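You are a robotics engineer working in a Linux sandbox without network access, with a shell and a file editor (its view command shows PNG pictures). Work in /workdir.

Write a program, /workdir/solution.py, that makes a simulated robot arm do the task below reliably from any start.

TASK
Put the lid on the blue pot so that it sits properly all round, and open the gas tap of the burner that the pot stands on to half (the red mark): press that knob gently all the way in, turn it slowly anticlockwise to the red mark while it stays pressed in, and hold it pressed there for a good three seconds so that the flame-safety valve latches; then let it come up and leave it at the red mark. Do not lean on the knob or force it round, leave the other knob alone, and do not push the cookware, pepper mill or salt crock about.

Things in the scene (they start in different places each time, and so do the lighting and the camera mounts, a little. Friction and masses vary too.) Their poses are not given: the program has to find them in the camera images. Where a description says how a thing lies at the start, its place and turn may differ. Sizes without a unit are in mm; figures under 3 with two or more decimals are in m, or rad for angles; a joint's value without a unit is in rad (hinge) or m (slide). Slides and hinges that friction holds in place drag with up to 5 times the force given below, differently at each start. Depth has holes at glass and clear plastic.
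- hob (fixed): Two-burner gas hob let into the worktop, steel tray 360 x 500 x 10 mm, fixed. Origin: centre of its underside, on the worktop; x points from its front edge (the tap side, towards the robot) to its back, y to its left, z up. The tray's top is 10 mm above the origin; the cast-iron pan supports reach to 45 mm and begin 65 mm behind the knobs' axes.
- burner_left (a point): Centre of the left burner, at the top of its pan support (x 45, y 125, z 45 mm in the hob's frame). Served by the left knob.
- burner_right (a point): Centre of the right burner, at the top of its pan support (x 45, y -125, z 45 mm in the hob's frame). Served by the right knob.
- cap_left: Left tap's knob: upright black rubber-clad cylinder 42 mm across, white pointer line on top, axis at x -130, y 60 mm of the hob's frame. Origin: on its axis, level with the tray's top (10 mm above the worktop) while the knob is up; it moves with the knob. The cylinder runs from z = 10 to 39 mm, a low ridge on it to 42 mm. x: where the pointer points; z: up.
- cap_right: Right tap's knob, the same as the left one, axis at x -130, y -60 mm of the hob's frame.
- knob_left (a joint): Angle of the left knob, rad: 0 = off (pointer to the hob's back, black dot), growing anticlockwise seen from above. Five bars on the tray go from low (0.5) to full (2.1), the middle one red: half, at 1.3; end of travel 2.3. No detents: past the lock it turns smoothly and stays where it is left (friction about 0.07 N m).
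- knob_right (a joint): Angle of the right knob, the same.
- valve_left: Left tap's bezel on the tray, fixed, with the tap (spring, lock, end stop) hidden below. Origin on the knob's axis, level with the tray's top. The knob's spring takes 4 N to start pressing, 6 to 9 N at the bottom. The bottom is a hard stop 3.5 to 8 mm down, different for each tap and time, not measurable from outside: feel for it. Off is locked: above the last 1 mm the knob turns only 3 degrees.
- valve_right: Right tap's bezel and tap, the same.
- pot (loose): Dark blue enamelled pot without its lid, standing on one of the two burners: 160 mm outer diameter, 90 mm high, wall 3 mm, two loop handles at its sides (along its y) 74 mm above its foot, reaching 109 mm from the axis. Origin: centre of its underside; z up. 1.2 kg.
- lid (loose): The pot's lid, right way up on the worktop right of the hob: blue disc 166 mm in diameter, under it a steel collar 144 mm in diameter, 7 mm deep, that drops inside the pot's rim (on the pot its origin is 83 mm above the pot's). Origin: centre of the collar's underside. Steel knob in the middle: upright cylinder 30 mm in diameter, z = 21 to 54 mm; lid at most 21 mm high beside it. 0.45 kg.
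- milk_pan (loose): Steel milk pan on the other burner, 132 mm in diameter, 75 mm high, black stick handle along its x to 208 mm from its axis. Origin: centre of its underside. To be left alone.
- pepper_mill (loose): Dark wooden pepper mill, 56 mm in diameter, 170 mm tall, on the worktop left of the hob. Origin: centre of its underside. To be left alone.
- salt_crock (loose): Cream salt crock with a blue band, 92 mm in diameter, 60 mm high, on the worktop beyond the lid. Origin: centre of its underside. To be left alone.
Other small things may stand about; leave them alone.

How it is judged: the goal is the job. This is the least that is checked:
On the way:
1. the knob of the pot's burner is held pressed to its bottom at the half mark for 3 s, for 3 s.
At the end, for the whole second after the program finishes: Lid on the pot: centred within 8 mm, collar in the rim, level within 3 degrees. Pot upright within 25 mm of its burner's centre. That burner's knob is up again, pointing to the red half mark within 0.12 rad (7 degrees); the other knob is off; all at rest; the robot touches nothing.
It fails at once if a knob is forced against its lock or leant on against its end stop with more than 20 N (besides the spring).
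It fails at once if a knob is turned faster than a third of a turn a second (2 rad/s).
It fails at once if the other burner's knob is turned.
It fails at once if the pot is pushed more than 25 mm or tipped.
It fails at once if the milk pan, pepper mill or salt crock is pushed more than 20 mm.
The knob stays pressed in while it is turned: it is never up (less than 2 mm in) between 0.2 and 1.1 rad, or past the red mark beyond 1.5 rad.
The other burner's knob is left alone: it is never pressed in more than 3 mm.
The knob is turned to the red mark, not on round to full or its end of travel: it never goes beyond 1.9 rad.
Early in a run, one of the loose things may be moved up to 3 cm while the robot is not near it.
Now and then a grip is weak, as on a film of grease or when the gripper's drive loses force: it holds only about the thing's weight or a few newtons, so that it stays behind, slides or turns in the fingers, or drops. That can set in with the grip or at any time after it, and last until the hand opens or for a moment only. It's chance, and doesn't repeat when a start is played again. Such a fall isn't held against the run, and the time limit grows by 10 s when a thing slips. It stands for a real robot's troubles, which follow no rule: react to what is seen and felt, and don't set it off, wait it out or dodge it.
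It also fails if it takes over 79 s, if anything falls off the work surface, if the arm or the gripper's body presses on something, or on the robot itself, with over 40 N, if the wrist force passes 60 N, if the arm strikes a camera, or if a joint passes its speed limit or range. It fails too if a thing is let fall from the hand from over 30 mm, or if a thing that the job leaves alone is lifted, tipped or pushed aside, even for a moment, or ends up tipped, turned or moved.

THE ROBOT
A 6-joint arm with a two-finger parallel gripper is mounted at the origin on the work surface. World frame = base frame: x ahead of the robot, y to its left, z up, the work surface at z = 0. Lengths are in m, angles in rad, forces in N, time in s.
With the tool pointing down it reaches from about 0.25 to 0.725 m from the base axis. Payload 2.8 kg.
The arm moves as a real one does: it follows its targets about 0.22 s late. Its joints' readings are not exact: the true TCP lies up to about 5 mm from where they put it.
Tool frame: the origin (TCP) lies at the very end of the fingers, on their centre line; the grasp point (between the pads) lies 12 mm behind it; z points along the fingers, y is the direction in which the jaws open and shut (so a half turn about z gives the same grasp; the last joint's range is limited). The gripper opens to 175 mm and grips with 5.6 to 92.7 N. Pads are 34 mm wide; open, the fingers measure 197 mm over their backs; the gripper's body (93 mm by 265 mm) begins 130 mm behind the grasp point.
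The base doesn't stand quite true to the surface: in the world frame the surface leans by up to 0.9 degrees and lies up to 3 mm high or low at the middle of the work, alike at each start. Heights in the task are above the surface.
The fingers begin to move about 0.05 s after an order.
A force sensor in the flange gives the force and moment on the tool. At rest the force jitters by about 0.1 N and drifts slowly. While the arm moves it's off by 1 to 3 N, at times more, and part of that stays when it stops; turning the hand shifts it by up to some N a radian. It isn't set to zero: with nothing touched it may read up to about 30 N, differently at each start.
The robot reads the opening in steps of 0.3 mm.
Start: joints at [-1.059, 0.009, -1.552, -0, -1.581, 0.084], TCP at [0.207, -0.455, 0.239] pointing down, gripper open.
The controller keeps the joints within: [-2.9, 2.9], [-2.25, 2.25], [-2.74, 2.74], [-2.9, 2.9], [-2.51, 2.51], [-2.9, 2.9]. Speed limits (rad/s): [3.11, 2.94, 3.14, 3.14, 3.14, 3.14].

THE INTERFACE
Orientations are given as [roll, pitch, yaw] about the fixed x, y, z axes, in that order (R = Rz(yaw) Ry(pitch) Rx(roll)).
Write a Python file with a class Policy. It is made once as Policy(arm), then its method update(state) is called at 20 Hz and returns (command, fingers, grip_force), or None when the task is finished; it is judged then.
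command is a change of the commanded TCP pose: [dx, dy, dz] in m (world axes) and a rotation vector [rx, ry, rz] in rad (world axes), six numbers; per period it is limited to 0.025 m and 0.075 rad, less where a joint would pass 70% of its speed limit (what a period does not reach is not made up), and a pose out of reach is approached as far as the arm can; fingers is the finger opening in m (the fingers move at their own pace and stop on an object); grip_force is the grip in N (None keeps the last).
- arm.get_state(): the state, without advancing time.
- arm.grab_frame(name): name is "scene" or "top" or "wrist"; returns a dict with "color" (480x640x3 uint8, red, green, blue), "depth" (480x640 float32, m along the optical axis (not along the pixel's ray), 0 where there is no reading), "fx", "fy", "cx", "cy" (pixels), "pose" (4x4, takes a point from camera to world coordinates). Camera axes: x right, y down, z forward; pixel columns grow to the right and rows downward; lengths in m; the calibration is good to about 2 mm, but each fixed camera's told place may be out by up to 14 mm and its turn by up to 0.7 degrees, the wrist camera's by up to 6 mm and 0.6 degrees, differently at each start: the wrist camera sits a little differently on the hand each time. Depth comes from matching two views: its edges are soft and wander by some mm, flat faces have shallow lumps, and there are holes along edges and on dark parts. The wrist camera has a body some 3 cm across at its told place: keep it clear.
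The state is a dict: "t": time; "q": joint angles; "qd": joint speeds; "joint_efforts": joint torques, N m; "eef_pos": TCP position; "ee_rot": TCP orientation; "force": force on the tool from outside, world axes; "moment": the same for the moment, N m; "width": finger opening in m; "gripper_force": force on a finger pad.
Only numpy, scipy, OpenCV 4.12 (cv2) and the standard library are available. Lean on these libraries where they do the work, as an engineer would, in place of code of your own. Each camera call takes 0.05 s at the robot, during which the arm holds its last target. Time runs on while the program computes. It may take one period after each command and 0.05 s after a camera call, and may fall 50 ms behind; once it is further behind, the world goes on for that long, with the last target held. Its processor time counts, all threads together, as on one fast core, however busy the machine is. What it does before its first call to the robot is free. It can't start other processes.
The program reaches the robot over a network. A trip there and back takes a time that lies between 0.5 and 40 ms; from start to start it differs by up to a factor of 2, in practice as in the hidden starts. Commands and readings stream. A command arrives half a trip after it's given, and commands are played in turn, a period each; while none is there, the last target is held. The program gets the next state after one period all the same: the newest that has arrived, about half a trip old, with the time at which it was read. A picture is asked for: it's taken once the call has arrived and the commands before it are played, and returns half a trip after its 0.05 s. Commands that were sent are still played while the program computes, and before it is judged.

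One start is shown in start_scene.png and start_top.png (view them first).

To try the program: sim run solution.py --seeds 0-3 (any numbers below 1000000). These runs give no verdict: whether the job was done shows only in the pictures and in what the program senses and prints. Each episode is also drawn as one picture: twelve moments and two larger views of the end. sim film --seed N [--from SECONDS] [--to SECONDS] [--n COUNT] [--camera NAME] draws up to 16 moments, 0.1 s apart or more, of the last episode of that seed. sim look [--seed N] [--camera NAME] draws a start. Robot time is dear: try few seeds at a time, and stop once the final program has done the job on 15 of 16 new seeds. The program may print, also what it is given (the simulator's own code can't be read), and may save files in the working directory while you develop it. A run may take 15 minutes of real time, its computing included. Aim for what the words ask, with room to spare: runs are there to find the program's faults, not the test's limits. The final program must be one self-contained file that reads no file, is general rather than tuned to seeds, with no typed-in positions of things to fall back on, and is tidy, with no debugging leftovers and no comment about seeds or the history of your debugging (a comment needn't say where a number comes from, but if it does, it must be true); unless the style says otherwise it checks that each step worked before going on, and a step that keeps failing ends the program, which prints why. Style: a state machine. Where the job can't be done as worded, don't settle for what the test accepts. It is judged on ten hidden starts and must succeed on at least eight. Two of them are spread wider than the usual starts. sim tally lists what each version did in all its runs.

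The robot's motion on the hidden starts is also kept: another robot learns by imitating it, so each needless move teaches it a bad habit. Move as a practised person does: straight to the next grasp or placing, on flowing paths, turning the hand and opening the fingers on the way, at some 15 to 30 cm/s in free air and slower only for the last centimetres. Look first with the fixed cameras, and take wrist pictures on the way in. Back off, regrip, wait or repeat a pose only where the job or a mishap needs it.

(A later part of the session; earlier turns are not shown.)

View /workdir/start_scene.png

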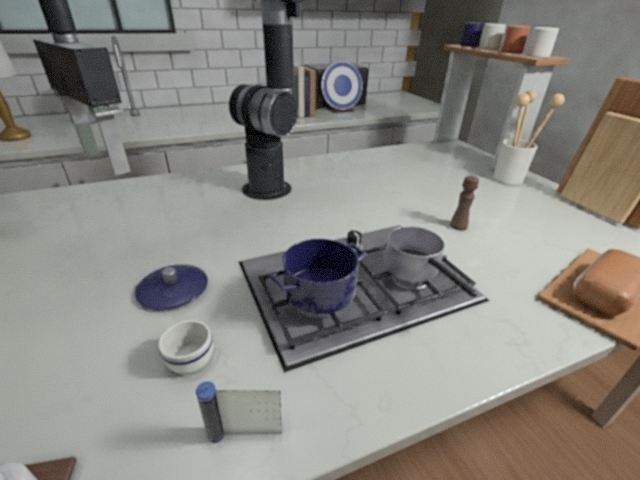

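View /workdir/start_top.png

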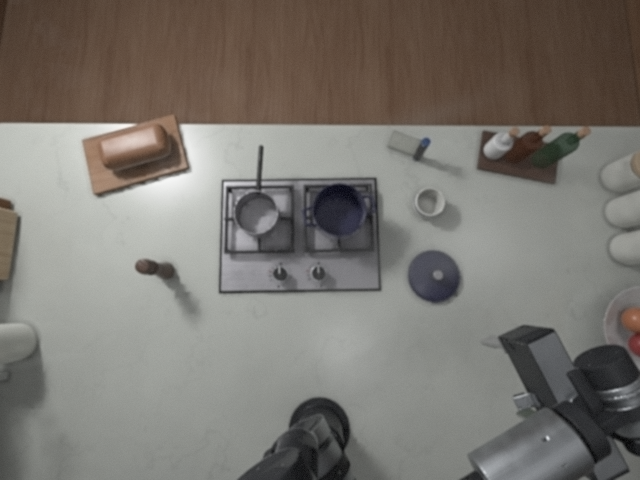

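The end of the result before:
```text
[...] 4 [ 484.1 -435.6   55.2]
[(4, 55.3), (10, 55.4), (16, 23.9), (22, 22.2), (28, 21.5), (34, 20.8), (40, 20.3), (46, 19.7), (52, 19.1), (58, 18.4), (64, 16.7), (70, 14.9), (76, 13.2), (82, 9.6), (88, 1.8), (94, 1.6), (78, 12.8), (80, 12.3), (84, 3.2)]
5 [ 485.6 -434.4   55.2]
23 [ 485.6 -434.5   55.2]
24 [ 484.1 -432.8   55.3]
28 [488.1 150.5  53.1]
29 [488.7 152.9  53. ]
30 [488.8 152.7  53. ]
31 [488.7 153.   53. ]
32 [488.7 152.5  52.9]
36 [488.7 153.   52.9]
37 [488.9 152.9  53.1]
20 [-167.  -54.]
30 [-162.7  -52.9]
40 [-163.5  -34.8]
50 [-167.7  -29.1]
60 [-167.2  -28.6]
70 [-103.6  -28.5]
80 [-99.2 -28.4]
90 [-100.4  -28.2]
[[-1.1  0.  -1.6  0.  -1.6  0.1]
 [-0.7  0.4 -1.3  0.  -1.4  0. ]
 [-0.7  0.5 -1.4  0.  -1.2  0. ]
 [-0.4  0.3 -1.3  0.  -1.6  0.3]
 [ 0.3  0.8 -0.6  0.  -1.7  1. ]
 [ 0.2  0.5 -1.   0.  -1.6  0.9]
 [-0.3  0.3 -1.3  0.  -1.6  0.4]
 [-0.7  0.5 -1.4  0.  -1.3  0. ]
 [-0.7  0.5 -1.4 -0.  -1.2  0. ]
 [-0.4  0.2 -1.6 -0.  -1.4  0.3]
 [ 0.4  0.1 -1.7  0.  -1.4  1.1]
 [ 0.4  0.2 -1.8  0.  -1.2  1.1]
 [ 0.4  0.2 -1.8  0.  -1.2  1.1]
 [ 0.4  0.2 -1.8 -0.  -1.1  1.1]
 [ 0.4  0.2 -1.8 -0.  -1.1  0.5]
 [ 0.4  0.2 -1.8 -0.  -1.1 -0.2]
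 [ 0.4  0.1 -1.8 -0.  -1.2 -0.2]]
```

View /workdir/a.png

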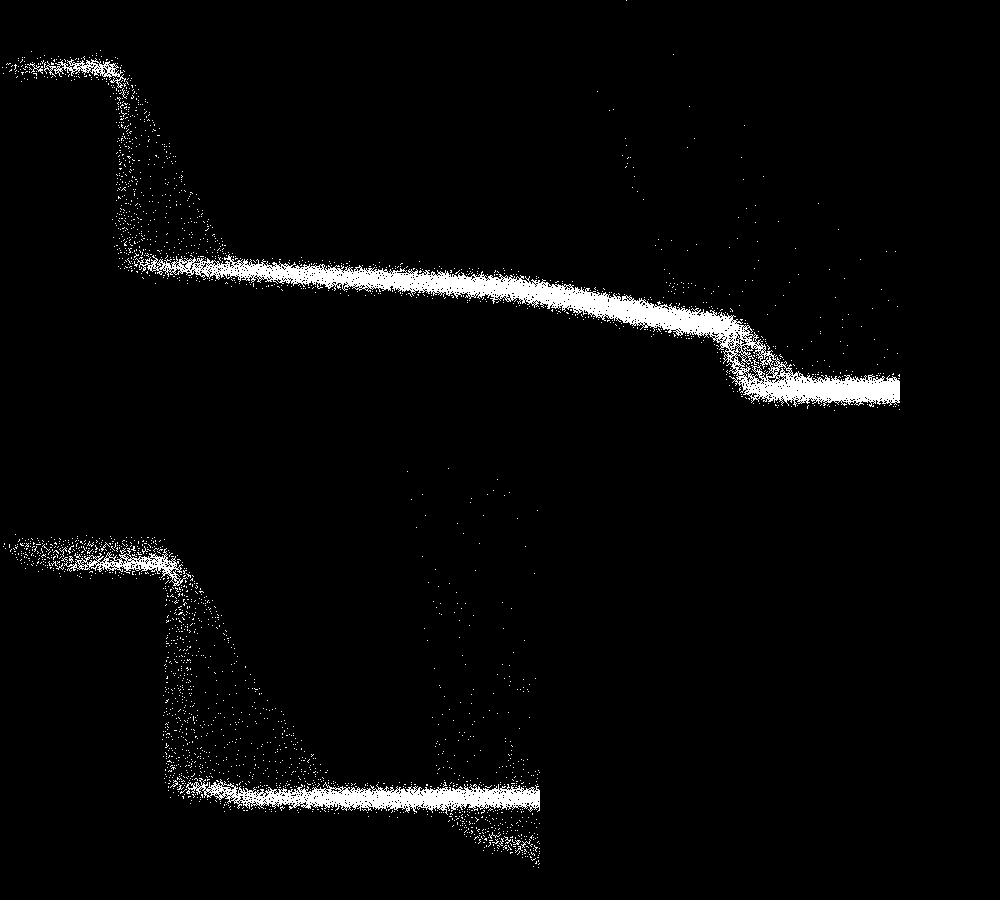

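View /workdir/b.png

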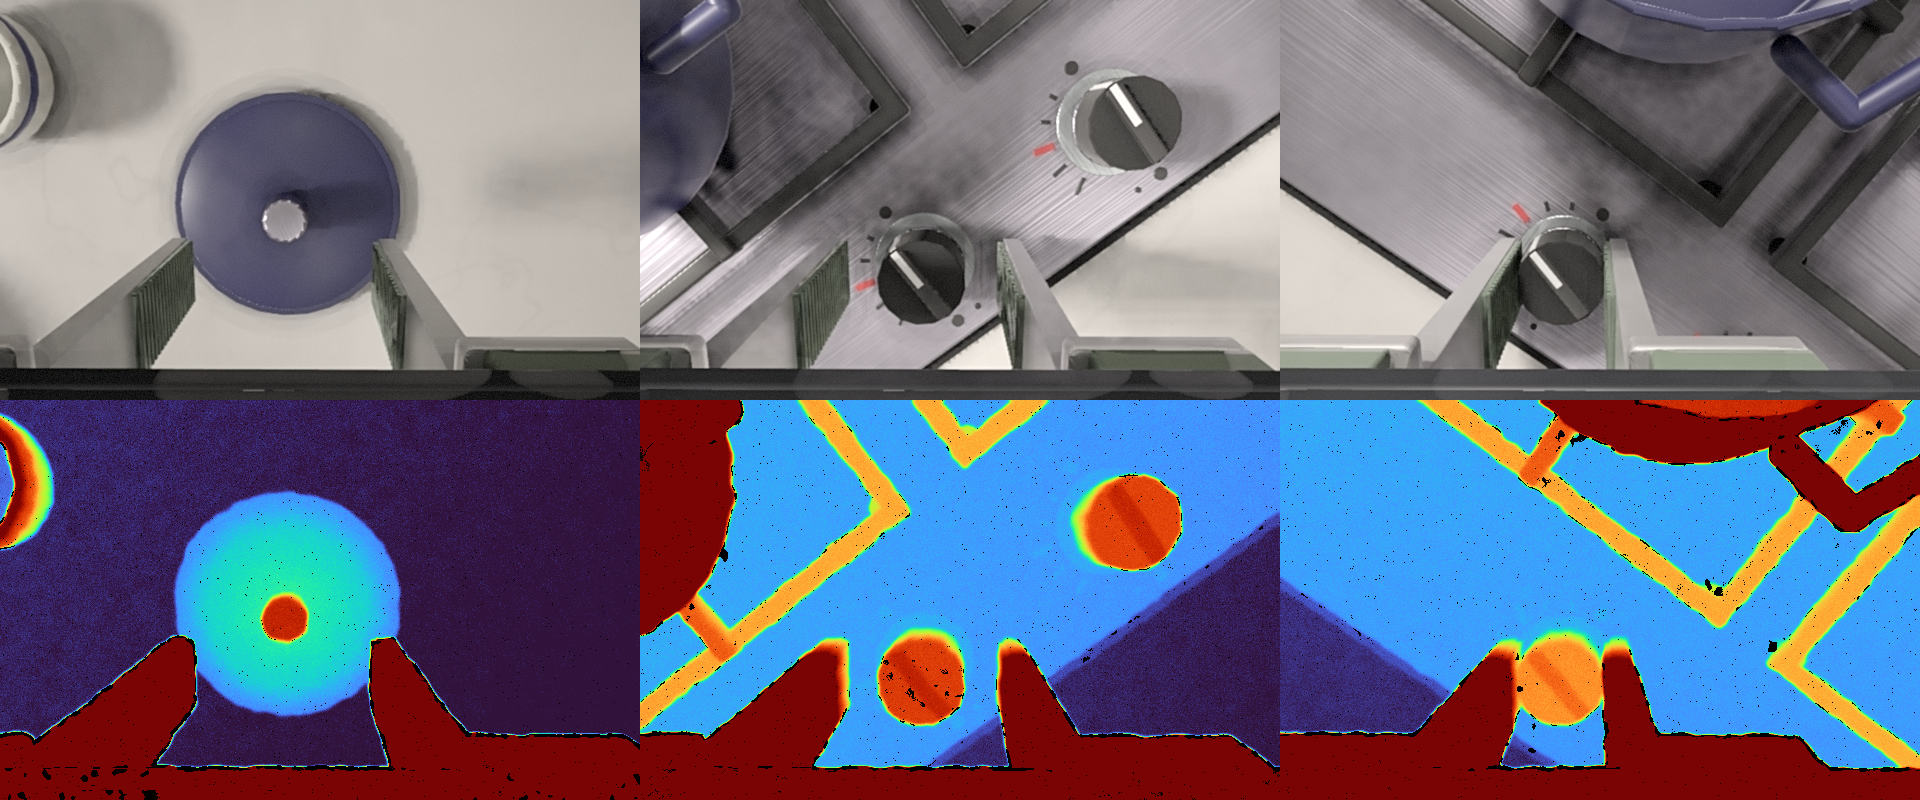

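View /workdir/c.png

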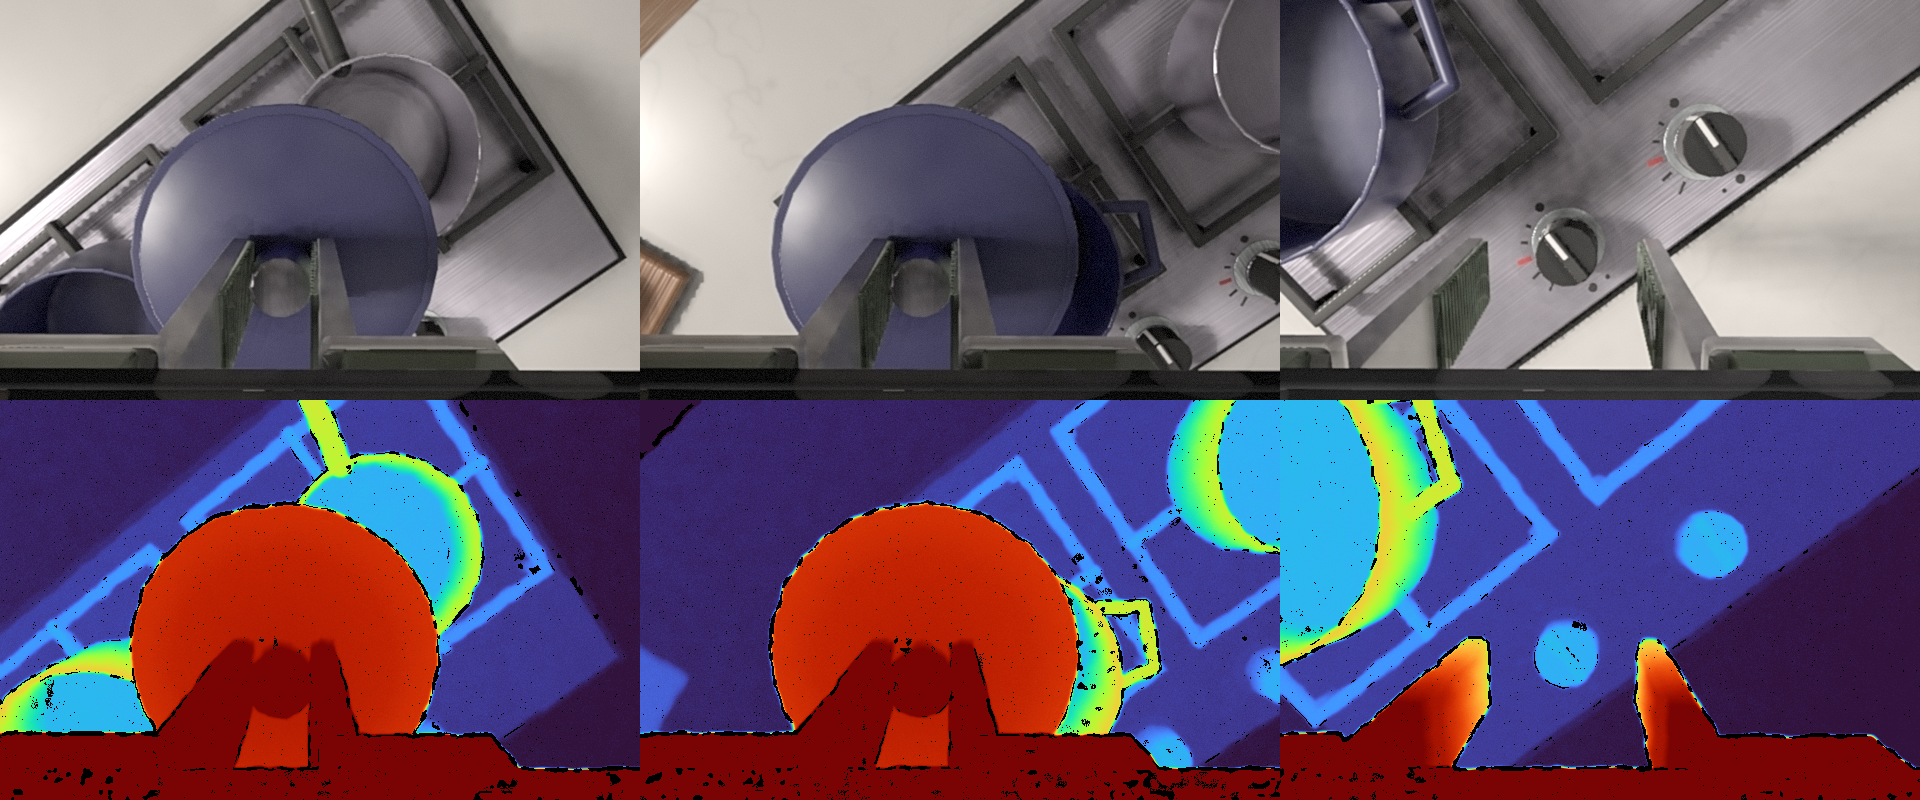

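```bash
cd /workdir; cat > solution.py <<'E'
"""Put the lid on the blue pot, then open that burner's gas tap to the red mark.

The top camera gives the rough layout. The wrist camera, calibrated against the
fingers it sees, refines each goal on the way in. Contacts are made by feel.

States, with the ways back after a mishap:

    survey > reach_lid > grip_lid > carry_lid > seat_lid > leave_lid
           > reach_knob > grip_knob > press_knob > turn_knob > hold_knob
           > release_knob

    lid lost or sitting badly  > find_lid > reach_lid
    lid caught on the rim      > carry_lid
    knob slipped or missed     > regrip_knob > reach_knob
"""
from collections import Counter, deque, namedtuple

import cv2
import numpy as np
from scipy.optimize import least_squares
from scipy.spatial.transform import Rotation

cv2.setNumThreads(1)

DT = 0.05
UP = np.array([0.0, 0.0, 1.0])
MAX_RETRIES = 4

# The things (m, rad). Heights named _Z are above the worktop.
LID_RADIUS = 0.083
LID_TOP = 0.054             # top of the lid's knob above the lid's origin
LID_KNOB_RADIUS = 0.015
LID_COLLAR = 0.007
LID_DOME = ([0.016, 0.057, 0.076], [0.0213, 0.0173, 0.0119])  # radii, heights
POT_INNER, POT_OUTER, POT_HANDLES = 0.077, 0.080, 0.109
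POT_RIM_Z = 0.135
KNOB_RADIUS = 0.021
KNOB_RIDGE = 0.003
KNOB_TOP_Z = 0.049
KNOB_ABOVE_TRAY = 0.039
KNOB_SPACING = 0.120
KNOB_TRAVEL = (0.0035, 0.008)
BURNER_FROM_KNOBS = (0.175, 0.125)  # back and sideways from between the knobs
HALF = 1.3

# The handling (m, rad, s, N).
SPEED, ACCELERATION = 0.26, 0.8
OPENING = 0.080
LID_GRIP, KNOB_GRIP = 30.0, 50.0
LID_GRASP = 0.028           # fingertips above the lid's origin
KNOB_GRASP = 0.019          # fingertips below the knob's top
CARRY_Z = 0.170             # of the lid's origin
CLEAR_Z = 0.215             # fingertips pass over the lidded pot
POT_IN_VIEW = 1.2           # hand turned this far off the way sees past the lid
BOTTOM_FORCE = 12.5         # more than the tap's spring can give
TURN_RATE = 0.55
HOLD_TIME = 3.8
BUMP_FORCE = 15.0

Lid = namedtuple("Lid", "origin axis")
Knob = namedtuple("Knob", "top pointer mark")  # bearings are None when unseen


class GiveUp(Exception):
    """The job can't be finished; the message says why."""


# ---------------------------------------------------------------- geometry

def norm(v):
    return np.linalg.norm(v, axis=-1)


def limited(v, length):
    return v * min(1.0, length / max(norm(v), 1e-12))


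def wrap(angle):
    return (angle + np.pi) % (2 * np.pi) - np.pi


def bearing(v):
    return np.arctan2(v[1], v[0])


def heading(angle):
    return np.array([np.cos(angle), np.sin(angle), 0.0])


def at_height(point, z):
    return np.array([point[0], point[1], z])


def tilt(axis):
    return np.arccos(np.clip(axis[2], -1, 1))


def tilting(axis):
    """The shortest rotation that takes the vertical to the axis."""
    return Rotation.align_vectors([axis], [UP])[0]


def pointing_down(yaw):
    return Rotation.from_euler("xyz", [np.pi, 0, yaw])


def cylindrical(points, origin, axis):
    """Distances from an axis and heights along it."""
    offset = points - origin
    height = offset @ axis
    return norm(offset - height[:, None] * axis), height


def thinned(points, count):
    return points[::max(1, len(points) // count)]


# -------------------------------------------------------------- perception

class View:
    """A picture as world points, without those smeared across depth edges."""

    def __init__(self, frame, pose, step=1):
        self.frame, self.pose = frame, pose
        depth = np.ascontiguousarray(frame["depth"][::step, ::step])
        rows, columns = frame["depth"].shape
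        u = (np.arange(0, columns, step) - frame["cx"]) / frame["fx"]
        v = (np.arange(0, rows, step) - frame["cy"]) / frame["fy"]
        local = cv2.merge([u * depth, v[:, None] * depth, depth.astype(float)])
        self.xyz = cv2.transform(local, pose[:3])
        self.pixel_area = (depth * step / frame["fx"]) ** 2
        self.color = cv2.blur(frame["color"], (3, 3))[::step, ::step]
        nearest = cv2.erode(np.where(depth > 0, depth, np.float32(9)), None)
        jump = cv2.dilate(depth, None) - nearest
        self.valid = (depth > 0) & (jump < 0.03 * step * depth)
        self.white = np.ones(3, np.float32)

    @property
    def points(self):
        return self.xyz[self.valid]

    def level(self):
        """Measure heights from the worktop, and take its colour for white."""
        near = self.valid & (abs(self.xyz[..., 2]) < 0.05)
        points, colors = thinned(self.xyz[near], 4000), thinned(self.color[near], 4000)
        if len(points) < 500:
            raise GiveUp("a camera does not see the worktop")
        basis = np.c_[points[:, :2], np.ones(len(points))]
        on = abs(points[:, 2] - np.median(points[:, 2])) < 0.02
        for tolerance in (0.01, 0.006, 0.004, 0.004):
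            plane = np.linalg.lstsq(basis[on], points[on, 2], rcond=None)[0]
            on = abs(basis @ plane - points[:, 2]) < tolerance
        self.xyz[..., 2] -= self.xyz[..., :2] @ plane[:2] + plane[2]
        white = np.median(colors[on], axis=0)
        self.white = (white / white.mean()).astype(np.float32)

    def blue(self):
        red, green, blue = cv2.split(self.color / self.white)
        return blue - np.maximum(red, green) > 0.15 * (blue + 15)

    def patch(self, centre, radius, cell=0.0005):
        """Colours of a level square round a point, with their offsets from it."""
        ticks = np.arange(-radius, radius + cell / 2, cell)
        offsets = np.dstack(np.meshgrid(ticks, ticks, [0.0]))
        local = (centre + offsets - self.pose[:3, 3]) @ self.pose[:3, :3]
        f = self.frame
        pixels = local[..., :2] / local[..., 2:] * [f["fx"], f["fy"]] + [f["cx"], f["cy"]]
        colors = cv2.remap(f["color"], pixels.astype(np.float32), None, cv2.INTER_LINEAR)
        return colors / self.white, offsets[..., :2]


def mount_correction(points):
    """Tool-frame transform that puts the open fingers, as seen, where they are."""
    tips = []
    for side in (-1, 1):
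        finger = points[(side * points[:, 1] > 0.07) & (abs(points[:, 2] + 0.02) < 0.035)]
        middle = finger[(abs(finger[:, 0]) < 0.008) & (finger[:, 2] < -0.015)]
        if len(middle) < 100:
            raise GiveUp("the wrist camera does not see the fingers")
        y = np.median(middle[:, 1])
        pad = finger[abs(finger[:, 1] - y) < 0.001]
        x = np.percentile(pad[pad[:, 2] < -0.015, 0], [1, 99]).mean()
        rounded_off = 0.003  # soft depth edges shorten the fingertip
        tips.append(np.array([x, y, np.percentile(pad[:, 2], 99.5) + rounded_off]))
    correction = np.eye(4)
    twist = np.pi / 2 - bearing(tips[1] - tips[0])
    correction[:3, :3] = Rotation.from_euler("z", twist).as_matrix()
    correction[:3, 3] = -correction[:3, :3] @ np.mean(tips, axis=0)
    return correction


def round_matches(points, centre, reach, filled, empty, cell):
    """Where, seen from above, the points fill one ring and leave another empty.

    Rings are (inner, outer) radii. Gives places and scores, the best first.
    """
    margin = int(max(filled[1], empty[1]) / cell) + 1
    half = int(reach / cell) + margin
    index = np.round((points[:, :2] - centre[:2]) / cell).astype(int) + half
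    index = index[((index >= 0) & (index <= 2 * half)).all(axis=1)]
    occupied = np.zeros((2 * half + 1, 2 * half + 1), np.float32)
    occupied[index[:, 0], index[:, 1]] = 1
    radius = np.hypot(*np.mgrid[-margin:margin + 1, -margin:margin + 1]) * cell
    plus, minus = ((radius >= inner) & (radius <= outer) for inner, outer in (filled, empty))
    kernel = (plus / plus.sum() - minus / minus.sum()).astype(np.float32)
    score = cv2.matchTemplate(occupied, kernel, cv2.TM_CCORR)
    peaks = np.argwhere((score == cv2.dilate(score, np.ones((9, 9)))) & (score > 0.05))
    scores = score[peaks[:, 0], peaks[:, 1]]
    order = np.argsort(-scores)
    return (peaks[order] + margin - half) * cell + centre[:2], scores[order]


def disc_centre(points, axis, radius):
    """Centre of a round face from its outline, so that holes do not matter.

    None if the points do not cover about one such face.
    """
    if len(points) < 20:
        return None
    middle, turn = points.mean(axis=0), tilting(axis)
    flat = turn.inv().apply(points - middle)
    outline = cv2.moments(cv2.convexHull((flat[:, :2] * 1000).astype(np.float32)))
    if not 0.55 < outline["m00"] / (np.pi * (radius * 1000) ** 2) < 1.35:
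        return None
    x, y = (outline[m] / outline["m00"] / 1000 for m in ("m10", "m01"))
    return middle + turn.apply([x, y, np.median(flat[:, 2])])


def locate_pot(view, guess, reach):
    """Centre of the pot's rim, from its wall."""
    wall = view.points
    wall = wall[(wall[:, 2] > POT_RIM_Z - 0.05) & (wall[:, 2] < POT_RIM_Z + 0.012)]
    places, _ = round_matches(wall, guess, reach, (POT_INNER - 0.002, POT_OUTER + 0.002),
                              (POT_INNER - 0.02, POT_INNER - 0.008), 0.003)
    if not len(places):
        return None
    wall = wall[abs(norm(wall[:, :2] - places[0]) - POT_OUTER) < 0.008]
    sight = wall[:, :2] - view.pose[:2, 3]
    inside = np.sum((wall[:, :2] - places[0]) * sight, axis=1) > 0
    radius = np.where(inside, POT_INNER, POT_OUTER)
    fit = least_squares(lambda c: norm(wall[:, :2] - c) - radius, places[0],
                        loss="cauchy", f_scale=0.001, max_nfev=15)
    wall = wall[abs(fit.fun) < 0.003]
    sectors = np.histogram(bearing((wall[:, :2] - fit.x).T), 24, (-np.pi, np.pi))[0]
    if np.sum(sectors >= 3) < 8:
        return None
    return at_height(fit.x, np.percentile(wall[:, 2], 98))


def locate_tap(view, pot):
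    """The knob that serves the pot's burner, and the way the hob faces."""
    points = view.points
    points = points[abs(points[:, 2] - KNOB_TOP_Z) < 0.018]
    places, scores = round_matches(points, pot, 0.35, (0, 0.015), (0.03, 0.045), 0.004)
    knobs = [at_height(p, KNOB_TOP_Z) for p in places[scores > 0.5]]
    best, misfit = None, 0.06
    for left in knobs:
        for right in knobs:
            if abs(norm(left - right) - KNOB_SPACING) > 0.012:
                continue
            yaw = wrap(bearing(left - right) - np.pi / 2)
            for knob, side in ((left, 1), (right, -1)):
                burner = ((left + right) / 2 + BURNER_FROM_KNOBS[0] * heading(yaw)
                          + side * BURNER_FROM_KNOBS[1] * heading(yaw + np.pi / 2))
                if norm((burner - pot)[:2]) < misfit:
                    best, misfit = (knob, yaw), norm((burner - pot)[:2])
    return best


def lid_points(view, pot):
    """Points of the largest blue patch that is not the pot, if it could be the lid."""
    xyz = view.xyz
    from_pot = np.hypot(xyz[..., 0] - pot[0], xyz[..., 1] - pot[1])
    of_pot = (from_pot < POT_HANDLES + 0.015) & (xyz[..., 2] < pot[2] + 0.002)
    of_pot &= xyz[..., 2] > 0.035
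    nearby = (from_pot < 0.9) & (xyz[..., 0] > 0.15) & (xyz[..., 2] > -0.02) & (xyz[..., 2] < 0.25)
    mask = view.valid & view.blue() & nearby & ~of_pot
    labels = cv2.connectedComponents(cv2.dilate(mask.astype(np.uint8), None))[1] * mask
    areas = np.bincount(labels[mask], view.pixel_area[mask], minlength=1)
    if areas.max() < 0.15 * np.pi * LID_RADIUS ** 2:
        return None
    return xyz[labels == areas.argmax()]


def locate_lid(view, pot):
    """The lid's pose from close by: its knob's top gives the place, its dome the tilt."""
    dome = lid_points(view, pot)
    if dome is None:
        return None
    dome = thinned(dome, 600)
    middle = dome.mean(axis=0)
    axis = np.linalg.svd(dome - middle, full_matrices=False)[2][2]
    axis *= np.sign(axis[2])
    points = view.points
    points = points[norm(points - middle) < LID_RADIUS + 0.01]
    radius, height = cylindrical(points, middle, axis)
    knob = points[(radius < 0.06) & (height > 0.022) & (height < 0.05)]
    if len(knob) < 20:
        return None
    top = np.median(knob, axis=0)

    def leaning(p):
        return np.r_[p[:2], 1] / norm(np.r_[p[:2], 1])

    def off_dome(p):
        r, h = cylindrical(dome, top, leaning(p))
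        return h + LID_TOP + p[2] - np.interp(r, *LID_DOME)

    for _ in range(2):
        radius, height = cylindrical(points, top, axis)
        near = (radius < 1.5 * LID_KNOB_RADIUS) & (abs(height) < 0.008)
        if near.sum() < 20:
            return None
        face = near & (abs(height - np.percentile(height[near], 60)) < 0.002)
        top = disc_centre(points[face], axis, LID_KNOB_RADIUS)
        if top is None:
            return None
        fit = least_squares(off_dome, np.r_[axis[:2] / axis[2], 0],
                            loss="soft_l1", f_scale=0.001, max_nfev=10)
        axis = leaning(fit.x)
    if np.median(abs(fit.fun)) > 0.002 or abs(fit.x[2]) > 0.004:
        return None
    return Lid(top - (LID_TOP + fit.x[2]) * axis, axis)


def locate_knob(view, guess):
    """A tap's knob from close by: its top, and bearings of its pointer and red mark."""
    points = view.points
    points = points[abs(points[:, 2] - guess[2]) < 0.014]
    places, scores = round_matches(points, guess, 0.04, (0, 0.017), (0.027, 0.04), 0.003)
    if not len(places) or scores[0] < 0.5:
        return None
    points = points[norm(points[:, :2] - places[0]) < KNOB_RADIUS + 0.005]
    rise = points[:, 2] - np.median(points[:, 2])
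    top = disc_centre(points[(rise > -0.002) & (rise < 0.005)], UP, KNOB_RADIUS)
    if top is None:
        return None
    return Knob(top, pointer_bearing(view, top), mark_bearing(view, top))


def pointer_bearing(view, top):
    colors, offsets = view.patch(top + KNOB_RIDGE * UP, KNOB_RADIUS)
    grey, face = colors.mean(axis=2), norm(offsets) < KNOB_RADIUS - 0.003
    dark, bright = np.percentile(grey[face], [40, 98])
    if bright < 1.4 * dark + 10:
        return None
    labels = cv2.connectedComponents((face & (grey > (dark + bright) / 2)).astype(np.uint8))[1]
    line = offsets[labels == np.bincount(labels[labels > 0]).argmax()]
    middle = line.mean(axis=0)
    _, spread, axes = np.linalg.svd(line - middle, full_matrices=False)
    if len(line) < 80 or spread[0] < 2 * spread[1] or abs(axes[0] @ middle) < 0.004:
        return None
    return bearing(axes[0] * (axes[0] @ middle))


def mark_bearing(view, top):
    colors, offsets = view.patch(top - KNOB_ABOVE_TRAY * UP, 0.05)
    red = colors[..., 0] > 1.35 * colors[..., 1:].max(axis=2) + 10
    red &= abs(norm(offsets) - 0.038) < 0.012
    return bearing(offsets[red].mean(axis=0)) if red.sum() > 100 else None


# ------------------------------------------------------------------ motion

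def timed_path(corners, speed):
    """One place per period along the corners, rounded off, from rest to rest."""
    corners = [c for c, after in zip(corners, corners[1:]) if norm(after - c) > 0.002] + corners[-1:]
    pieces, t = [corners[0]], np.linspace(0, 1, 30)[:, None]
    for i in range(1, len(corners) - 1):
        before, corner, after = corners[i - 1:i + 2]
        enter = limited((before - corner) * (0.8 if i == 1 else 0.5), 0.09)
        leave = limited((after - corner) * (0.8 if i == len(corners) - 2 else 0.5), 0.09)
        pieces.append(corner + (1 - t) ** 2 * enter + t ** 2 * leave)
    curve = np.vstack(pieces + corners[-1:])
    along = np.r_[0, np.cumsum(norm(np.diff(curve, axis=0)))]
    if along[-1] < 0.001:
        return curve[-1:]
    s = np.linspace(0, along[-1], 300)
    v = np.minimum(speed, np.sqrt(2 * ACCELERATION * np.minimum(s, s[-1] - s)))
    clock = np.r_[0, np.cumsum(2 * s[1] / (v[1:] + v[:-1]))]
    s = np.interp(np.linspace(0, clock[-1], int(clock[-1] / DT) + 2)[1:], clock, s)
    return np.column_stack([np.interp(s, along, column) for column in curve.T])


def chase(rate, gap, top, acceleration):
    """The next rate for closing a gap smoothly."""
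    kick = acceleration * DT
    braking = np.sqrt(2 * acceleration * norm(gap) + kick ** 2 / 4) - kick / 2
    return rate + limited(limited(gap / DT, min(top, braking)) - rate, 1.5 * kick)


class Move:
    """A flowing move whose goal and attitude may be corrected while it runs."""

    def __init__(self, position, rotation, corners, attitude, speed=SPEED):
        self.path = deque(timed_path([position] + list(corners), speed))
        self.goal = self.planned = self.path[-1]
        self.rotation, self.attitude = rotation, attitude
        self.shift, self.drift, self.spin = np.zeros((3, 3))
        self.turn_rate = np.clip(norm(self.turn_left) / (0.6 * DT * len(self.path)), 0.4, 1.2)

    @property
    def turn_left(self):
        return (self.attitude * self.rotation.inv()).as_rotvec()

    @property
    def shift_left(self):
        return self.goal - self.planned - self.shift

    @property
    def done(self):
        return not self.path and norm(self.shift_left) < 1e-4 and norm(self.turn_left) < 1e-3

    def advance(self):
        self.drift = chase(self.drift, self.shift_left, 0.15, 0.6)
        self.spin = chase(self.spin, self.turn_left, self.turn_rate, 3.0)
        self.shift = self.shift + self.drift * DT
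        self.rotation = Rotation.from_rotvec(self.spin * DT) * self.rotation
        return (self.path.popleft() if self.path else self.planned) + self.shift, self.rotation


# ----------------------------------------------------------- state machine

class Policy:
    """Each state is a generator: it yields commands and returns the next state."""

    def __init__(self, arm):
        self.arm = arm
        self.machine = self.run()
        self.retries = Counter()
        self.state = None
        self.forces = deque(maxlen=8)
        self.target = self.attitude = None      # the commanded pose
        self.fingers, self.grip = OPENING, LID_GRIP
        self.move = None
        self.mount = self.correction = self.white = None  # of the wrist camera
        self.lid = self.held = None             # its pose in the world, and in the hand
        self.pot = None                         # centre of the rim
        self.knob = None                        # centre of the top, while up
        self.pointer = self.mark = None         # bearings
        self.yaw_off = None                     # the hand's yaw with the tap off
        self.unloaded = self.pressing = None    # force readings at the knob
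        self.depth = None                       # how far in the knob was seen

    def update(self, state):
        self.state = state
        self.forces.append(np.array(state["force"]))
        return next(self.machine, None)

    def run(self):
        step = self.survey
        try:
            while step is not None:
                step = yield from step()
            print("Done: the lid is on and the tap is at the red mark.")
        except GiveUp as reason:
            print(f"Stopped: {reason}.")

    def retry(self, what, why):
        print(f"{self.state['t']:.1f} s: {why}")
        self.retries[what] += 1
        if self.retries[what] > MAX_RETRIES:
            raise GiveUp(f"{what} keeps failing; {why}")

    # Sensing

    @property
    def tcp(self):
        return np.array(self.state["eef_pos"])

    @property
    def rotation(self):
        return Rotation.from_euler("xyz", self.state["ee_rot"])

    @property
    def yaw(self):
        return bearing(self.attitude.apply([1, 0, 0]))

    def force(self, periods=2):
        return np.mean(list(self.forces)[-periods:], axis=0)

    def holds(self, radius):
        return abs(self.state["width"] - 2 * radius) < 0.006

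    def fixed_view(self, name):
        frame = self.arm.grab_frame(name)
        view = View(frame, frame["pose"])
        view.level()
        return view

    def calibrate_wrist(self):
        frame = self.arm.grab_frame("wrist")
        tool = np.eye(4)
        tool[:3, :3], tool[:3, 3] = self.rotation.as_matrix(), self.tcp
        self.mount = np.linalg.inv(tool) @ frame["pose"]
        points = View(frame, self.mount).points
        self.correction = mount_correction(points[abs(points[:, 2]) < 0.06])
        view = View(frame, frame["pose"], 4)
        view.level()
        self.white = view.white

    def wrist_view(self):
        """A wrist picture without the hand in it, and the tool's pose at that time."""
        frame = self.arm.grab_frame("wrist")
        tool = frame["pose"] @ np.linalg.inv(self.mount)
        view = View(frame, tool @ self.correction @ self.mount, 2)
        view.white = self.white
        x, y, z = cv2.split(cv2.transform(view.xyz, np.linalg.inv(tool)[:3]))
        outside = abs(y) - self.state["width"] / 2
        finger = (abs(x) < 0.024) & (z < 0.004) & (outside > -0.001) & (outside < 0.025)
        view.valid &= ~finger & (z > -0.07)
        return view, tool

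    # Acting

    def command(self, position=None, attitude=None):
        position = self.target if position is None else position
        attitude = self.attitude if attitude is None else attitude
        change = np.r_[position - self.target, (attitude * self.attitude.inv()).as_rotvec()]
        self.target, self.attitude = position, attitude
        return change, self.fingers, self.grip

    def plan(self, corners, attitude, speed=SPEED):
        self.move = Move(self.target, self.attitude, corners, attitude, speed)

    def advance(self):
        """One period of the planned move; its goal is held once reached."""
        return self.command(*self.move.advance())

    def go(self, corners, speed=SPEED):
        self.plan(corners, self.attitude, speed)
        while not self.move.done:
            yield self.advance()

    def wait(self, seconds, until=lambda: False):
        """Hold still; tells whether the condition came true in time."""
        for _ in range(round(seconds / DT)):
            if until():
                return True
            yield self.command()
        return until()

    def come_to_rest(self):
        """Stop in free air, and take the pose reached for the commanded one."""
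        yield from self.wait(0.6)
        if norm(self.tcp - self.target) > 0.004:
            self.target, self.attitude = self.tcp, self.rotation

    def close_on(self, radius, grip):
        self.fingers, self.grip = 0.0, grip
        yield from self.wait(0.8, lambda: self.state["gripper_force"] > 0.7 * grip)
        return self.holds(radius)

    def let_go(self):
        width, self.fingers = self.state["width"], OPENING
        yield from self.wait(0.6, lambda: self.state["width"] > min(width + 0.008, OPENING - 0.005))

    def home_in(self, distances, look):
        """Finish the planned move, correcting its goal from a picture at each distance.

        Tells whether the hand arrived at a goal it has seen, touching nothing.
        """
        distances, seen, overdue = list(distances), False, 0.0
        while distances or norm(self.tcp - self.move.goal) > 0.003 or not self.move.done:
            yield self.advance()
            overdue += DT * self.move.done
            if overdue > 1.5 or norm(self.force(1) - self.forces[0]) > BUMP_FORCE:
                return False
            if distances and norm(self.tcp - self.move.goal) < distances[0]:
                distance = distances.pop(0)
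                goal = look()
                if goal is not None:
                    self.move.goal, seen = goal, True
                if distance < 0.13 and (not seen or norm(self.move.shift_left) > 0.25 * distance):
                    return False
        return True

    # States: the lid

    def survey(self):
        self.target, self.attitude = self.tcp, self.rotation
        if self.mount is None:
            self.calibrate_wrist()
        view = self.fixed_view("top")
        everything = view.valid
        view.valid = everything & view.blue()
        self.pot = locate_pot(view, self.tcp * 0 + [0.5, 0, 0], 0.45)
        view.valid = everything
        tap = None if self.pot is None else locate_tap(view, self.pot)
        if tap is None:
            self.retry("the survey", "no pot on a hob with two knobs in the top view")
            yield from self.wait(0.2)
            return self.survey
        self.pot[2] = POT_RIM_Z
        self.knob, self.pointer = tap
        self.mark = self.pointer + HALF
        self.lid = self.spot_lid(view)
        return self.find_lid if self.lid is None else self.reach_lid

    def spot_lid(self, view):
        """The lid's rough place in a fixed camera's view."""
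        points = lid_points(view, self.pot)
        if points is None:
            return None
        return Lid(points.mean(axis=0) - np.mean(LID_DOME[1]) * UP, UP)

    def lid_grasp(self):
        """Hand position and attitude for taking the lid by its knob."""
        origin, axis = self.lid
        position = origin + LID_GRASP * axis
        if tilt(axis) < 0.04:
            return position, pointing_down(self.yaw_at_lid)
        yaw = self.yaw_at_lid
        if tilt(axis) > 0.15:  # lean about the jaws' axis, so the wide body stays level
            yaw = wrap(2 * bearing(axis)) / 2
        return position, tilting(axis) * pointing_down(yaw)

    def viewing_yaw(self, start):
        """The yaw at which the pot shows beside a lid that is carried from start."""
        way = bearing(self.pot - start)
        return min((wrap(way - POT_IN_VIEW), wrap(way + POT_IN_VIEW)), key=abs)

    def reach_lid(self):
        self.fingers, self.yaw_at_lid = OPENING, self.yaw
        if norm((self.lid.origin - self.target)[:2]) > 0.1:
            self.yaw_at_lid = (self.yaw + self.viewing_yaw(self.lid.origin)) / 2
        position, attitude = self.lid_grasp()
        above = position + 0.12 * self.lid.axis
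        if self.retries["the lid"] and norm((above - self.target)[:2]) > 0.04:
            height = max(CLEAR_Z, above[2])
            corners = [at_height(self.target, height), at_height(above, height)]
        else:
            corners = [position + min(0.12, norm(self.target - position)) * self.lid.axis]
        self.plan(corners + [position], attitude)

        def look():
            lid = locate_lid(self.wrist_view()[0], self.pot)
            if lid is None:
                return None
            self.lid = lid
            goal, self.move.attitude = self.lid_grasp()
            return goal

        if (yield from self.home_in((0.19, 0.11), look)):
            return self.grip_lid
        return (yield from self.lose_lid("the hand did not get to the lid's knob"))

    def grip_lid(self):
        if not (yield from self.close_on(LID_KNOB_RADIUS, LID_GRIP)):
            return (yield from self.lose_lid("the fingers missed the lid's knob"))
        self.held = Lid(np.array([0, 0, LID_GRASP]), -UP)
        return self.carry_lid

    def lid_seat(self, yaw):
        """Hand position and attitude at which the held lid sits on the pot."""
        attitude = pointing_down(yaw)
        if tilt(-self.held.axis) > 0.03:
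            attitude = tilting(attitude.apply(self.held.axis)).inv() * attitude
        return self.pot - LID_COLLAR * UP - attitude.apply(self.held.origin), attitude

    def carry_lid(self):
        height = max(CARRY_Z + self.held.origin[2], self.target[2] + 0.02)
        corners = [at_height(self.target, height)]
        yaw = self.viewing_yaw(self.target)
        if norm((self.target - self.pot)[:2]) < 0.15:  # the lid hides the pot: step aside
            yaw = self.yaw
            corners.append(at_height(self.pot - 0.17 * heading(yaw + POT_IN_VIEW), height))
        hover = (LID_COLLAR + 0.004) * UP
        seat, attitude = self.lid_seat(yaw)
        self.plan(corners + [at_height(seat, height), seat + hover], attitude)
        distances, seen, nearing = [0.19, 0.12], False, len(corners) == 1
        before = 0.0
        while not self.move.done:
            yield self.advance()
            if not self.holds(LID_KNOB_RADIUS):
                return (yield from self.lose_lid("the lid slipped from the fingers"))
            away = norm((self.tcp - self.pot)[:2])
            nearing, before = nearing or 0.08 < away < before, away
            if distances and nearing and away < distances[0] and self.tcp[2] > height - 0.025:
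                distances.pop(0)
                view, tool = self.wrist_view()
                pot, lid = locate_pot(view, self.pot, 0.06), locate_lid(view, self.pot)
                if pot is not None:
                    self.pot, seen = pot, True
                if lid is not None:
                    self.held = Lid((lid.origin - tool[:3, 3]) @ tool[:3, :3], lid.axis @ tool[:3, :3])
                seat, self.move.attitude = self.lid_seat(yaw)
                self.move.goal = seat + hover
                if not distances and not seen:
                    break
        if not seen:
            self.retry("seating the lid", "the wrist camera did not see the pot")
            return self.carry_lid
        return self.seat_lid

    def seat_lid(self):
        seat_z = self.lid_seat(self.yaw)[0][2]
        yield from self.wait(1.0, lambda: norm((self.tcp - self.target)[:2]) < 0.003)
        while self.target[2] > seat_z - 0.006:
            speed = 0.012 if self.target[2] > seat_z + 0.001 else 0.007
            yield self.command(self.target - speed * DT * UP)
            if not self.holds(LID_KNOB_RADIUS):
                return (yield from self.lose_lid("the lid slipped from the fingers"))
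            carried = np.median([f[2] for f in self.forces])
            if self.force(1)[2] - carried > 3.0:
                if (yield from self.wait(0.25, lambda: self.force()[2] - carried > 6.0)):
                    break
        if self.tcp[2] > seat_z + 0.65 * LID_COLLAR:
            self.retry("seating the lid", "the collar met the rim")
            return self.carry_lid
        yield from self.let_go()
        return self.leave_lid

    def sits_well(self, lid):
        offset = lid.origin - (self.pot - LID_COLLAR * UP)
        return norm(offset[:2]) < 0.007 and abs(offset[2]) < 0.005 and tilt(lid.axis) < 0.033

    def leave_lid(self):
        """Set off for the knob, checking the lid as it comes into full view."""
        self.yaw_off = bearing(self.pot - self.knob) - 0.4
        grasp, attitude = self.knob_grasp()
        self.plan([at_height(self.target, max(self.target[2], CLEAR_Z + 0.015)),
                   at_height(grasp, CLEAR_Z - 0.02), grasp], attitude)
        for distance in (0.02, 0.05):
            while norm((self.tcp - self.pot)[:2]) < distance and not self.move.done:
                yield self.advance()
            lid = locate_lid(self.wrist_view()[0], self.pot)
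            if lid is not None and self.sits_well(lid):
                return self.reach_knob
        return (yield from self.lose_lid("the lid does not sit properly"))

    def lose_lid(self, why):
        self.retry("the lid", why)
        yield from self.let_go()
        if self.target[2] < self.lid.origin[2] + 0.1:
            yield from self.go([at_height(self.target, self.lid.origin[2] + 0.12)])
        return self.find_lid

    def find_lid(self):
        """Look for the lid until it lies still, from the hand or else from afar."""
        yield from self.come_to_rest()
        before = None
        for _ in range(12):
            view = self.wrist_view()[0]
            lid = locate_lid(view, self.pot)
            if lid is not None and self.sits_well(lid):
                return self.leave_lid
            lid = (lid or self.spot_lid(view) or self.spot_lid(self.fixed_view("scene"))
                   or self.spot_lid(self.fixed_view("top")))
            if lid and before and norm(lid.origin - before.origin) + 0.1 * norm(lid.axis - before.axis) < 0.004:
                if tilt(lid.axis) > 0.8:
                    raise GiveUp("the lid stands too steeply to be taken by its knob")
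                self.lid = lid
                return self.reach_lid
            before = lid
            yield from self.wait(0.15)
        raise GiveUp("no camera sees the lid at rest")

    # States: the tap

    def knob_grasp(self):
        opened = HALF - wrap(self.mark - self.pointer)
        return self.knob - KNOB_GRASP * UP, pointing_down(self.yaw_off + opened)

    def note_bearings(self, knob):
        if knob.pointer is not None:
            self.pointer = knob.pointer
        if knob.mark is not None and abs(wrap(knob.mark - self.mark)) < 0.2:
            self.mark = knob.mark

    def reach_knob(self):
        """Finish the move to the knob that the state before has planned."""
        def look():
            knob = locate_knob(self.wrist_view()[0], self.knob)
            if knob is None:
                return None
            self.knob = knob.top
            self.note_bearings(knob)
            return self.knob_grasp()[0]

        if (yield from self.home_in((0.16, 0.09, 0.035), look)):
            return self.grip_knob
        return (yield from self.lose_knob("the hand did not get to the knob"))

    def grip_knob(self):
        yield from self.wait(0.3, lambda: norm(self.tcp - self.target) < 0.0012)
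        self.unloaded = self.force(3)
        if not (yield from self.close_on(KNOB_RADIUS, KNOB_GRIP)):
            return (yield from self.lose_knob("the fingers missed the knob"))
        return self.press_knob

    def give_way(self):
        """A sideways step that eases any side load on the knob."""
        side = at_height(self.force() - self.unloaded, 0)
        return limited(side - limited(side, 6.0), 10.0) * 0.0002 * DT

    def press_knob(self):
        start, commanded = self.tcp[2], self.target[2]
        while True:
            push, travel = (self.force(1) - self.unloaded)[2], start - self.tcp[2]
            if push > BOTTOM_FORCE and travel > KNOB_TRAVEL[0] - 0.001:
                break
            if push > 2 * BOTTOM_FORCE or commanded - self.target[2] > 2 * KNOB_TRAVEL[1]:
                return (yield from self.lose_knob("the knob does not go in"))
            if travel > KNOB_TRAVEL[1] + 0.002:
                return (yield from self.lose_knob("the fingers slide down the knob"))
            if commanded - self.target[2] < KNOB_TRAVEL[0] - 0.001:
                speed = 0.007
            else:
                speed = 0.003 if push < 10.0 else 0.001
            yield self.command(self.target - speed * DT * UP + self.give_way())
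        yield from self.wait(0.2)
        self.pressing = self.force()[2]
        if self.pressing - self.unloaded[2] < BOTTOM_FORCE:
            return (yield from self.lose_knob("the knob did not stay at its bottom"))
        return self.turn_knob

    def still_pressed(self):
        """False once the push falls off faster than the sensor drifts."""
        push = self.force()[2]
        self.pressing += 0.08 * (push - self.pressing)
        return push > self.pressing - 4.0 and push - self.unloaded[2] > 6.0

    def turn_knob(self):
        turn = np.clip(wrap(self.mark - self.pointer), -0.3, HALF + 0.06)
        goal, rate = self.yaw + turn, np.zeros(1)
        for _ in range(round((abs(turn) / TURN_RATE + 2.0) / DT)):
            if abs(wrap(self.state["ee_rot"][2] - goal)) < 0.015:
                break
            rate = chase(rate, np.array([goal - self.yaw]), TURN_RATE, 1.5)
            yield self.command(self.target + self.give_way(), pointing_down(self.yaw + rate[0] * DT))
            if not self.still_pressed():
                return (yield from self.lose_knob("the knob slipped while being turned"))
        knob = locate_knob(self.wrist_view()[0], self.knob)
        if knob is None or knob.pointer is None:
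            self.pointer += turn
            return (yield from self.lose_knob("the pointer can't be seen"))
        self.pointer, self.depth = knob.pointer, self.knob[2] - knob.top[2]
        if self.depth < KNOB_TRAVEL[0] - 0.001:
            return (yield from self.lose_knob("the knob has come up in the fingers"))
        short = wrap(self.mark - self.pointer)
        if abs(short) > 0.3:
            return (yield from self.lose_knob("the knob did not follow the hand"))
        if abs(short) > 0.06:
            self.retry("setting the pointer", f"the pointer is {short:.2f} rad short of the mark")
            return self.turn_knob
        return self.hold_knob

    def hold_knob(self):
        if (yield from self.wait(HOLD_TIME, lambda: not self.still_pressed())):
            return (yield from self.lose_knob("the knob slipped while being held"))
        return self.release_knob

    def release_knob(self):
        slack = 0.003  # the arm's joints stick for a moment when it reverses under load
        yield from self.go([self.target + (self.depth + slack) * UP], speed=0.025)
        yield from self.wait(0.2)
        yield from self.let_go()
        yield from self.go([self.target + 0.07 * UP])
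        yield from self.wait(0.3)
        knob = locate_knob(self.wrist_view()[0], self.knob)
        if knob is not None and knob.pointer is not None:
            self.note_bearings(knob)
            if abs(wrap(self.mark - self.pointer)) < 0.09 and self.knob[2] - knob.top[2] < 0.002:
                return None
        return (yield from self.lose_knob("the knob is not seen up and at the red mark"))

    def lose_knob(self, why):
        yield from self.let_go()
        self.retry("the knob", why)
        return self.regrip_knob

    def regrip_knob(self):
        """Lift the open fingers off the knob, see how it stands, and come in again."""
        yield from self.go([at_height(self.target, max(self.target[2], self.knob[2] + 0.025))])
        yield from self.come_to_rest()
        knob = locate_knob(self.wrist_view()[0], self.knob)
        if knob is not None:
            self.knob = knob.top
            self.note_bearings(knob)
        grasp, attitude = self.knob_grasp()
        self.plan([at_height(grasp, self.target[2]), grasp], attitude)
        return self.reach_knob
E
cat > t.py <<'E'
import pickle,glob,time
from solution import *
np.set_printoptions(precision=1,suppress=True,linewidth=200)
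class Arm:
    def grab_frame(s,n): return s.fr[n]
for p in sorted(glob.glob('d/cap*')):
    d=pickle.load(open(p,'rb')); a=Arm(); a.fr={k:d[k][0] for k in('top','scene','wrist')}
    P=Policy(a); P.state=d['st']; t=time.process_time()
    try: next(P.survey()); print('fail')
    except StopIteration as e: print('%.0f ms'%((time.process_time()-t)*1e3),e.value.__name__,P.pot*1e3,P.knob*1e3,round(P.pointer,3),P.lid.origin*1e3,P.spot_lid(P.fixed_view('scene')).origin*1e3,P.correction[:3,3]*1e3,round(P.correction[1,0],4))
log,sh=pickle.load(open('d/ex_43.pkl','rb'))
fs=[pickle.load(open(p,'rb')) for p in sorted(glob.glob('d/ex_43_f*.pkl'))]
P=Policy(a); P.state=log[0]; a.fr={'top':fs[0],'wrist':fs[1]}
try: next(P.survey())
except StopIteration: print(P.pot*1e3,P.knob*1e3,P.pointer)
for i,f in enumerate(fs):
    if f['name']!='wrist': continue
    a.fr={'wrist':f}; P.state=f['st']; t=time.process_time(); v,T=P.wrist_view(); t1=time.process_time()
    l=locate_lid(v,P.pot); t2=time.process_time(); po=locate_pot(v,P.pot,.06); t3=time.process_time(); k=locate_knob(v,P.knob); t4=time.process_time()
    print(i,f['tag'],np.diff([t,t1,t2,t3,t4])*1e3,'lid',l and (l.origin*1e3,np.degrees(l.axis[:2]),(l.origin-T[:3,3])@T[:3,:3]*1e3),'pot',po if po is None else po*1e3,'knob',k and (k.top*1e3,k.pointer and round(float(k.pointer),3),k.mark and round(float(k.mark),3)))
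E
python3 t.py | sed 's/array//g'
```

```text
84 ms reach_lid [627.5 -96.8 135. ] [443.5 -36.8  49. ] 0.0 [ 436.7 -475.    -0. ] [ 462.1 -465.9   -0.8] [-0.4  0.7  5.2] 0.0035
113 ms reach_lid [645.9 -83.8 135. ] [481.9   0.2  49. ] -0.107 [ 470.5 -391.7    0.3] [ 483.4 -396.9   -0.5] [ 2.9 -0.8  4.9] 0.0065
78 ms reach_lid [631.4 -83.8 135. ] [463.4  -7.8  49. ] -0.096 [ 565.6 -345.4   -0.1] [ 572.8 -340.8   -0.2] [ 3.6 -0.4  1.1] -0.0036
68 ms reach_lid [645.3 -11.4 135. ] [465.3  40.6  49. ] 0.1 [ 478.1 -458.8   -0.2] [ 516.3 -479.8   -0.8] [1.9 4.8 4.2] 0.0051
68 ms reach_lid [648.1 -65.9 135. ] [480.1  14.1  49. ] -0.096 [ 474.6 -321.6   -0.1] [ 505.4 -327.8   -0.6] [-1.8  0.5 -1.2] 0.0072
68 ms reach_lid [661.5 203.  135. ] [489.5 147.   49. ] -0.033 [ 475.1 -429.9    0.6] [ 505.4 -441.5   -0.4] [-5.4 -1.   1.3] -0.0017
[661.5 203.  135. ] [489.5 147.   49. ] -0.03332099587824677
1  [5.1 9.9 2.7 2.3] lid None pot None knob None
2 tolid [5.9 9.9 2.7 2.2] lid None pot None knob None
3 tolid [ 3.  13.8  2.3  1.9] lid (([ 483.8, -435.8,   -1.2]), ([-0.5, -0.2]), ([  91.8, -149.6,  199.1])) pot None knob None
4 tolid [ 3.5 14.2  2.2  1.9] lid (([ 484.3, -434.7,   -1.3]), ([-0.4, -0.2]), ([ 55.2, -67.6, 163.9])) pot None knob None
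5 tolid [ 2.8 13.6  2.2  1.9] lid (([ 485.3, -433.8,   -1.4]), ([-0.2, -0.2]), ([  9.9,  -4. , 132.1])) pot None knob None
6 close [ 2.7 13.6  1.7  1.4] lid (([ 485.2, -433.7,   -1.6]), ([-0.2, -0.2]), ([-0.8, -0.4, 30.3])) pot None knob None
7 carry [ 2.5 12.8  1.8  1.7] lid (([ 483.2, -432. ,   -0.2]), ([ 0.1, -0.4]), ([-0.7, -0.5, 30.3])) pot None knob None
8 carry [ 2.6 12.9  2.1  1.6] lid (([ 485. , -433.7,   58. ]), ([-0. , -0.3]), ([-0.7, -0.3, 30.2])) pot None knob None
9 carry [ 2.5 12.1  2.2  1.6] lid (([ 487.3, -428.3,  130.4]), ([-0.1, -0.1]), ([-0.6, -0.3, 30.2])) pot None knob None
10 carry [ 2.8 12.1  1.7  1.4] lid (([ 506.3, -379.9,  176.8]), ([-0.3, -0. ]), ([-0.8, -0.4, 30.2])) pot None knob None
11 carry [ 2.4 13.7  2.9  2.2] lid (([ 527.9, -309.1,  180.7]), ([-0.1, -0.2]), ([-0.7, -0.3, 30.3])) pot None knob None
12 carry [ 4.  20.8  3.1  2.6] lid (([ 552.2, -239.1,  181.1]), ([ 0.1, -0.2]), ([-0.7, -0.3, 30.2])) pot None knob None
13 carry [ 3.7 15.   1.9  1.7] lid (([ 575.8, -168.8,  181.2]), ([ 0.1, -0.3]), ([-0.9, -0.3, 30.1])) pot None knob None
14 carry [ 2.8 12.   1.9  1.5] lid (([602.3, -99. , 182. ]), ([-0.4, -0.1]), ([-0.7, -0.5, 30.3])) pot None knob None
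15 carry [ 2.6 11.5  4.2  1.6] lid (([626.8, -29.2, 181.8]), ([-0.2, -0.1]), ([-0.8, -0.3, 30.2])) pot None knob None
16 carry [ 2.5 17.7  6.3  4.3] lid (([652.2,  42.6, 181.3]), ([-0.2, -0.1]), ([-0.9, -0.3, 30.3])) pot [662.5 210.9 136.5] knob None
17 carry [ 6.8 20.3  6.8  3. ] lid (([676.2, 111. , 181.6]), ([-0.2, -0.2]), ([-0.8, -0.1, 30.2])) pot None knob None
18 carry [ 3.6 17.5  2.6  2.4] lid (([701.1, 181. , 182. ]), ([-0.2, -0.2]), ([-0.7, -0.5, 30.2])) pot None knob None
19 carry [ 3.8 16.2  5.2  2.8] lid (([716.8, 226.9, 180.1]), ([-0.1, -0.1]), ([-0.6, -0.4, 30.3])) pot None knob None
21 back [ 3.5 17.8  6.9  2.5] lid (([656.7, 127.2, 180. ]), ([-0.1, -0.2]), ([-0.7, -0.3, 30.2])) pot None knob None
22 toknob [ 4.7 20.5  2.8  2.3] lid (([ 485.9, -434.6,   -1.5]), ([-0.2, -0.3]), ([ 2.9, -0.2, 42.4])) pot None knob None
23 toknob [ 4.6 19.2  3.2  2.5] lid (([ 485.7, -434.2,   -1.4]), ([-0.2, -0.1]), ([ 20.2,  29.2, 121.5])) pot None knob None
24 toknob [ 4.5 19.4  3.2  2.5] lid (([ 484.6, -432.9,   -1.2]), ([-0.4,  0. ]), ([ 81.7, 102.8, 133.7])) pot None knob None
25 toknob [4.8 9.6 2.6 1.8] lid None pot None knob None
26 toknob [2.8 2.5 2.1 1.8] lid None pot None knob None
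27 toknob [2.9 2.7 2.  2. ] lid None pot None knob None
28 toknob [3.  2.6 5.9 8.8] lid None pot None knob (([487.6, 151.5,  50.4]), -0.044, None)
29 toknob [3.5 3.  5.9 9.2] lid None pot [662.4 209.8 136.8] knob (([488.2, 153.4,  50.5]), -0.04, 1.271)
30 toknob [3.1 2.9 5.4 9.9] lid None pot [662.7 209.9 136.7] knob (([488.3, 153.4,  50.5]), -0.043, 1.273)
31 toknob [3.4 3.4 7.7 8.2] lid None pot None knob (([488.2, 153.5,  50.4]), -0.048, 1.272)
32 toknob [2.7 2.3 4.6 8. ] lid None pot None knob (([487.9, 153.5,  50.2]), -0.041, 1.267)
33 kclose [2.6 2.5 4.7 9.2] lid None pot None knob (([488.3, 153.7,  50.2]), -0.05, None)
34 pressed [ 3.5  3.3  7.1 10.1] lid None pot None knob (([488.2, 153.8,  42.7]), -0.044, None)
35 hold [2.9 2.5 1.7 8.9] lid None pot None knob (([487.7, 152.6,  42.6]), 1.243, 1.307)
36 up [2.9 2.5 1.7 8.1] lid None pot None knob (([487.8, 152.6,  50.2]), 1.247, 1.257)
37 up [3.  2.2 4.2 7.8] lid None pot None knob (([488.2, 152.7,  50.5]), 1.245, 1.264)
```

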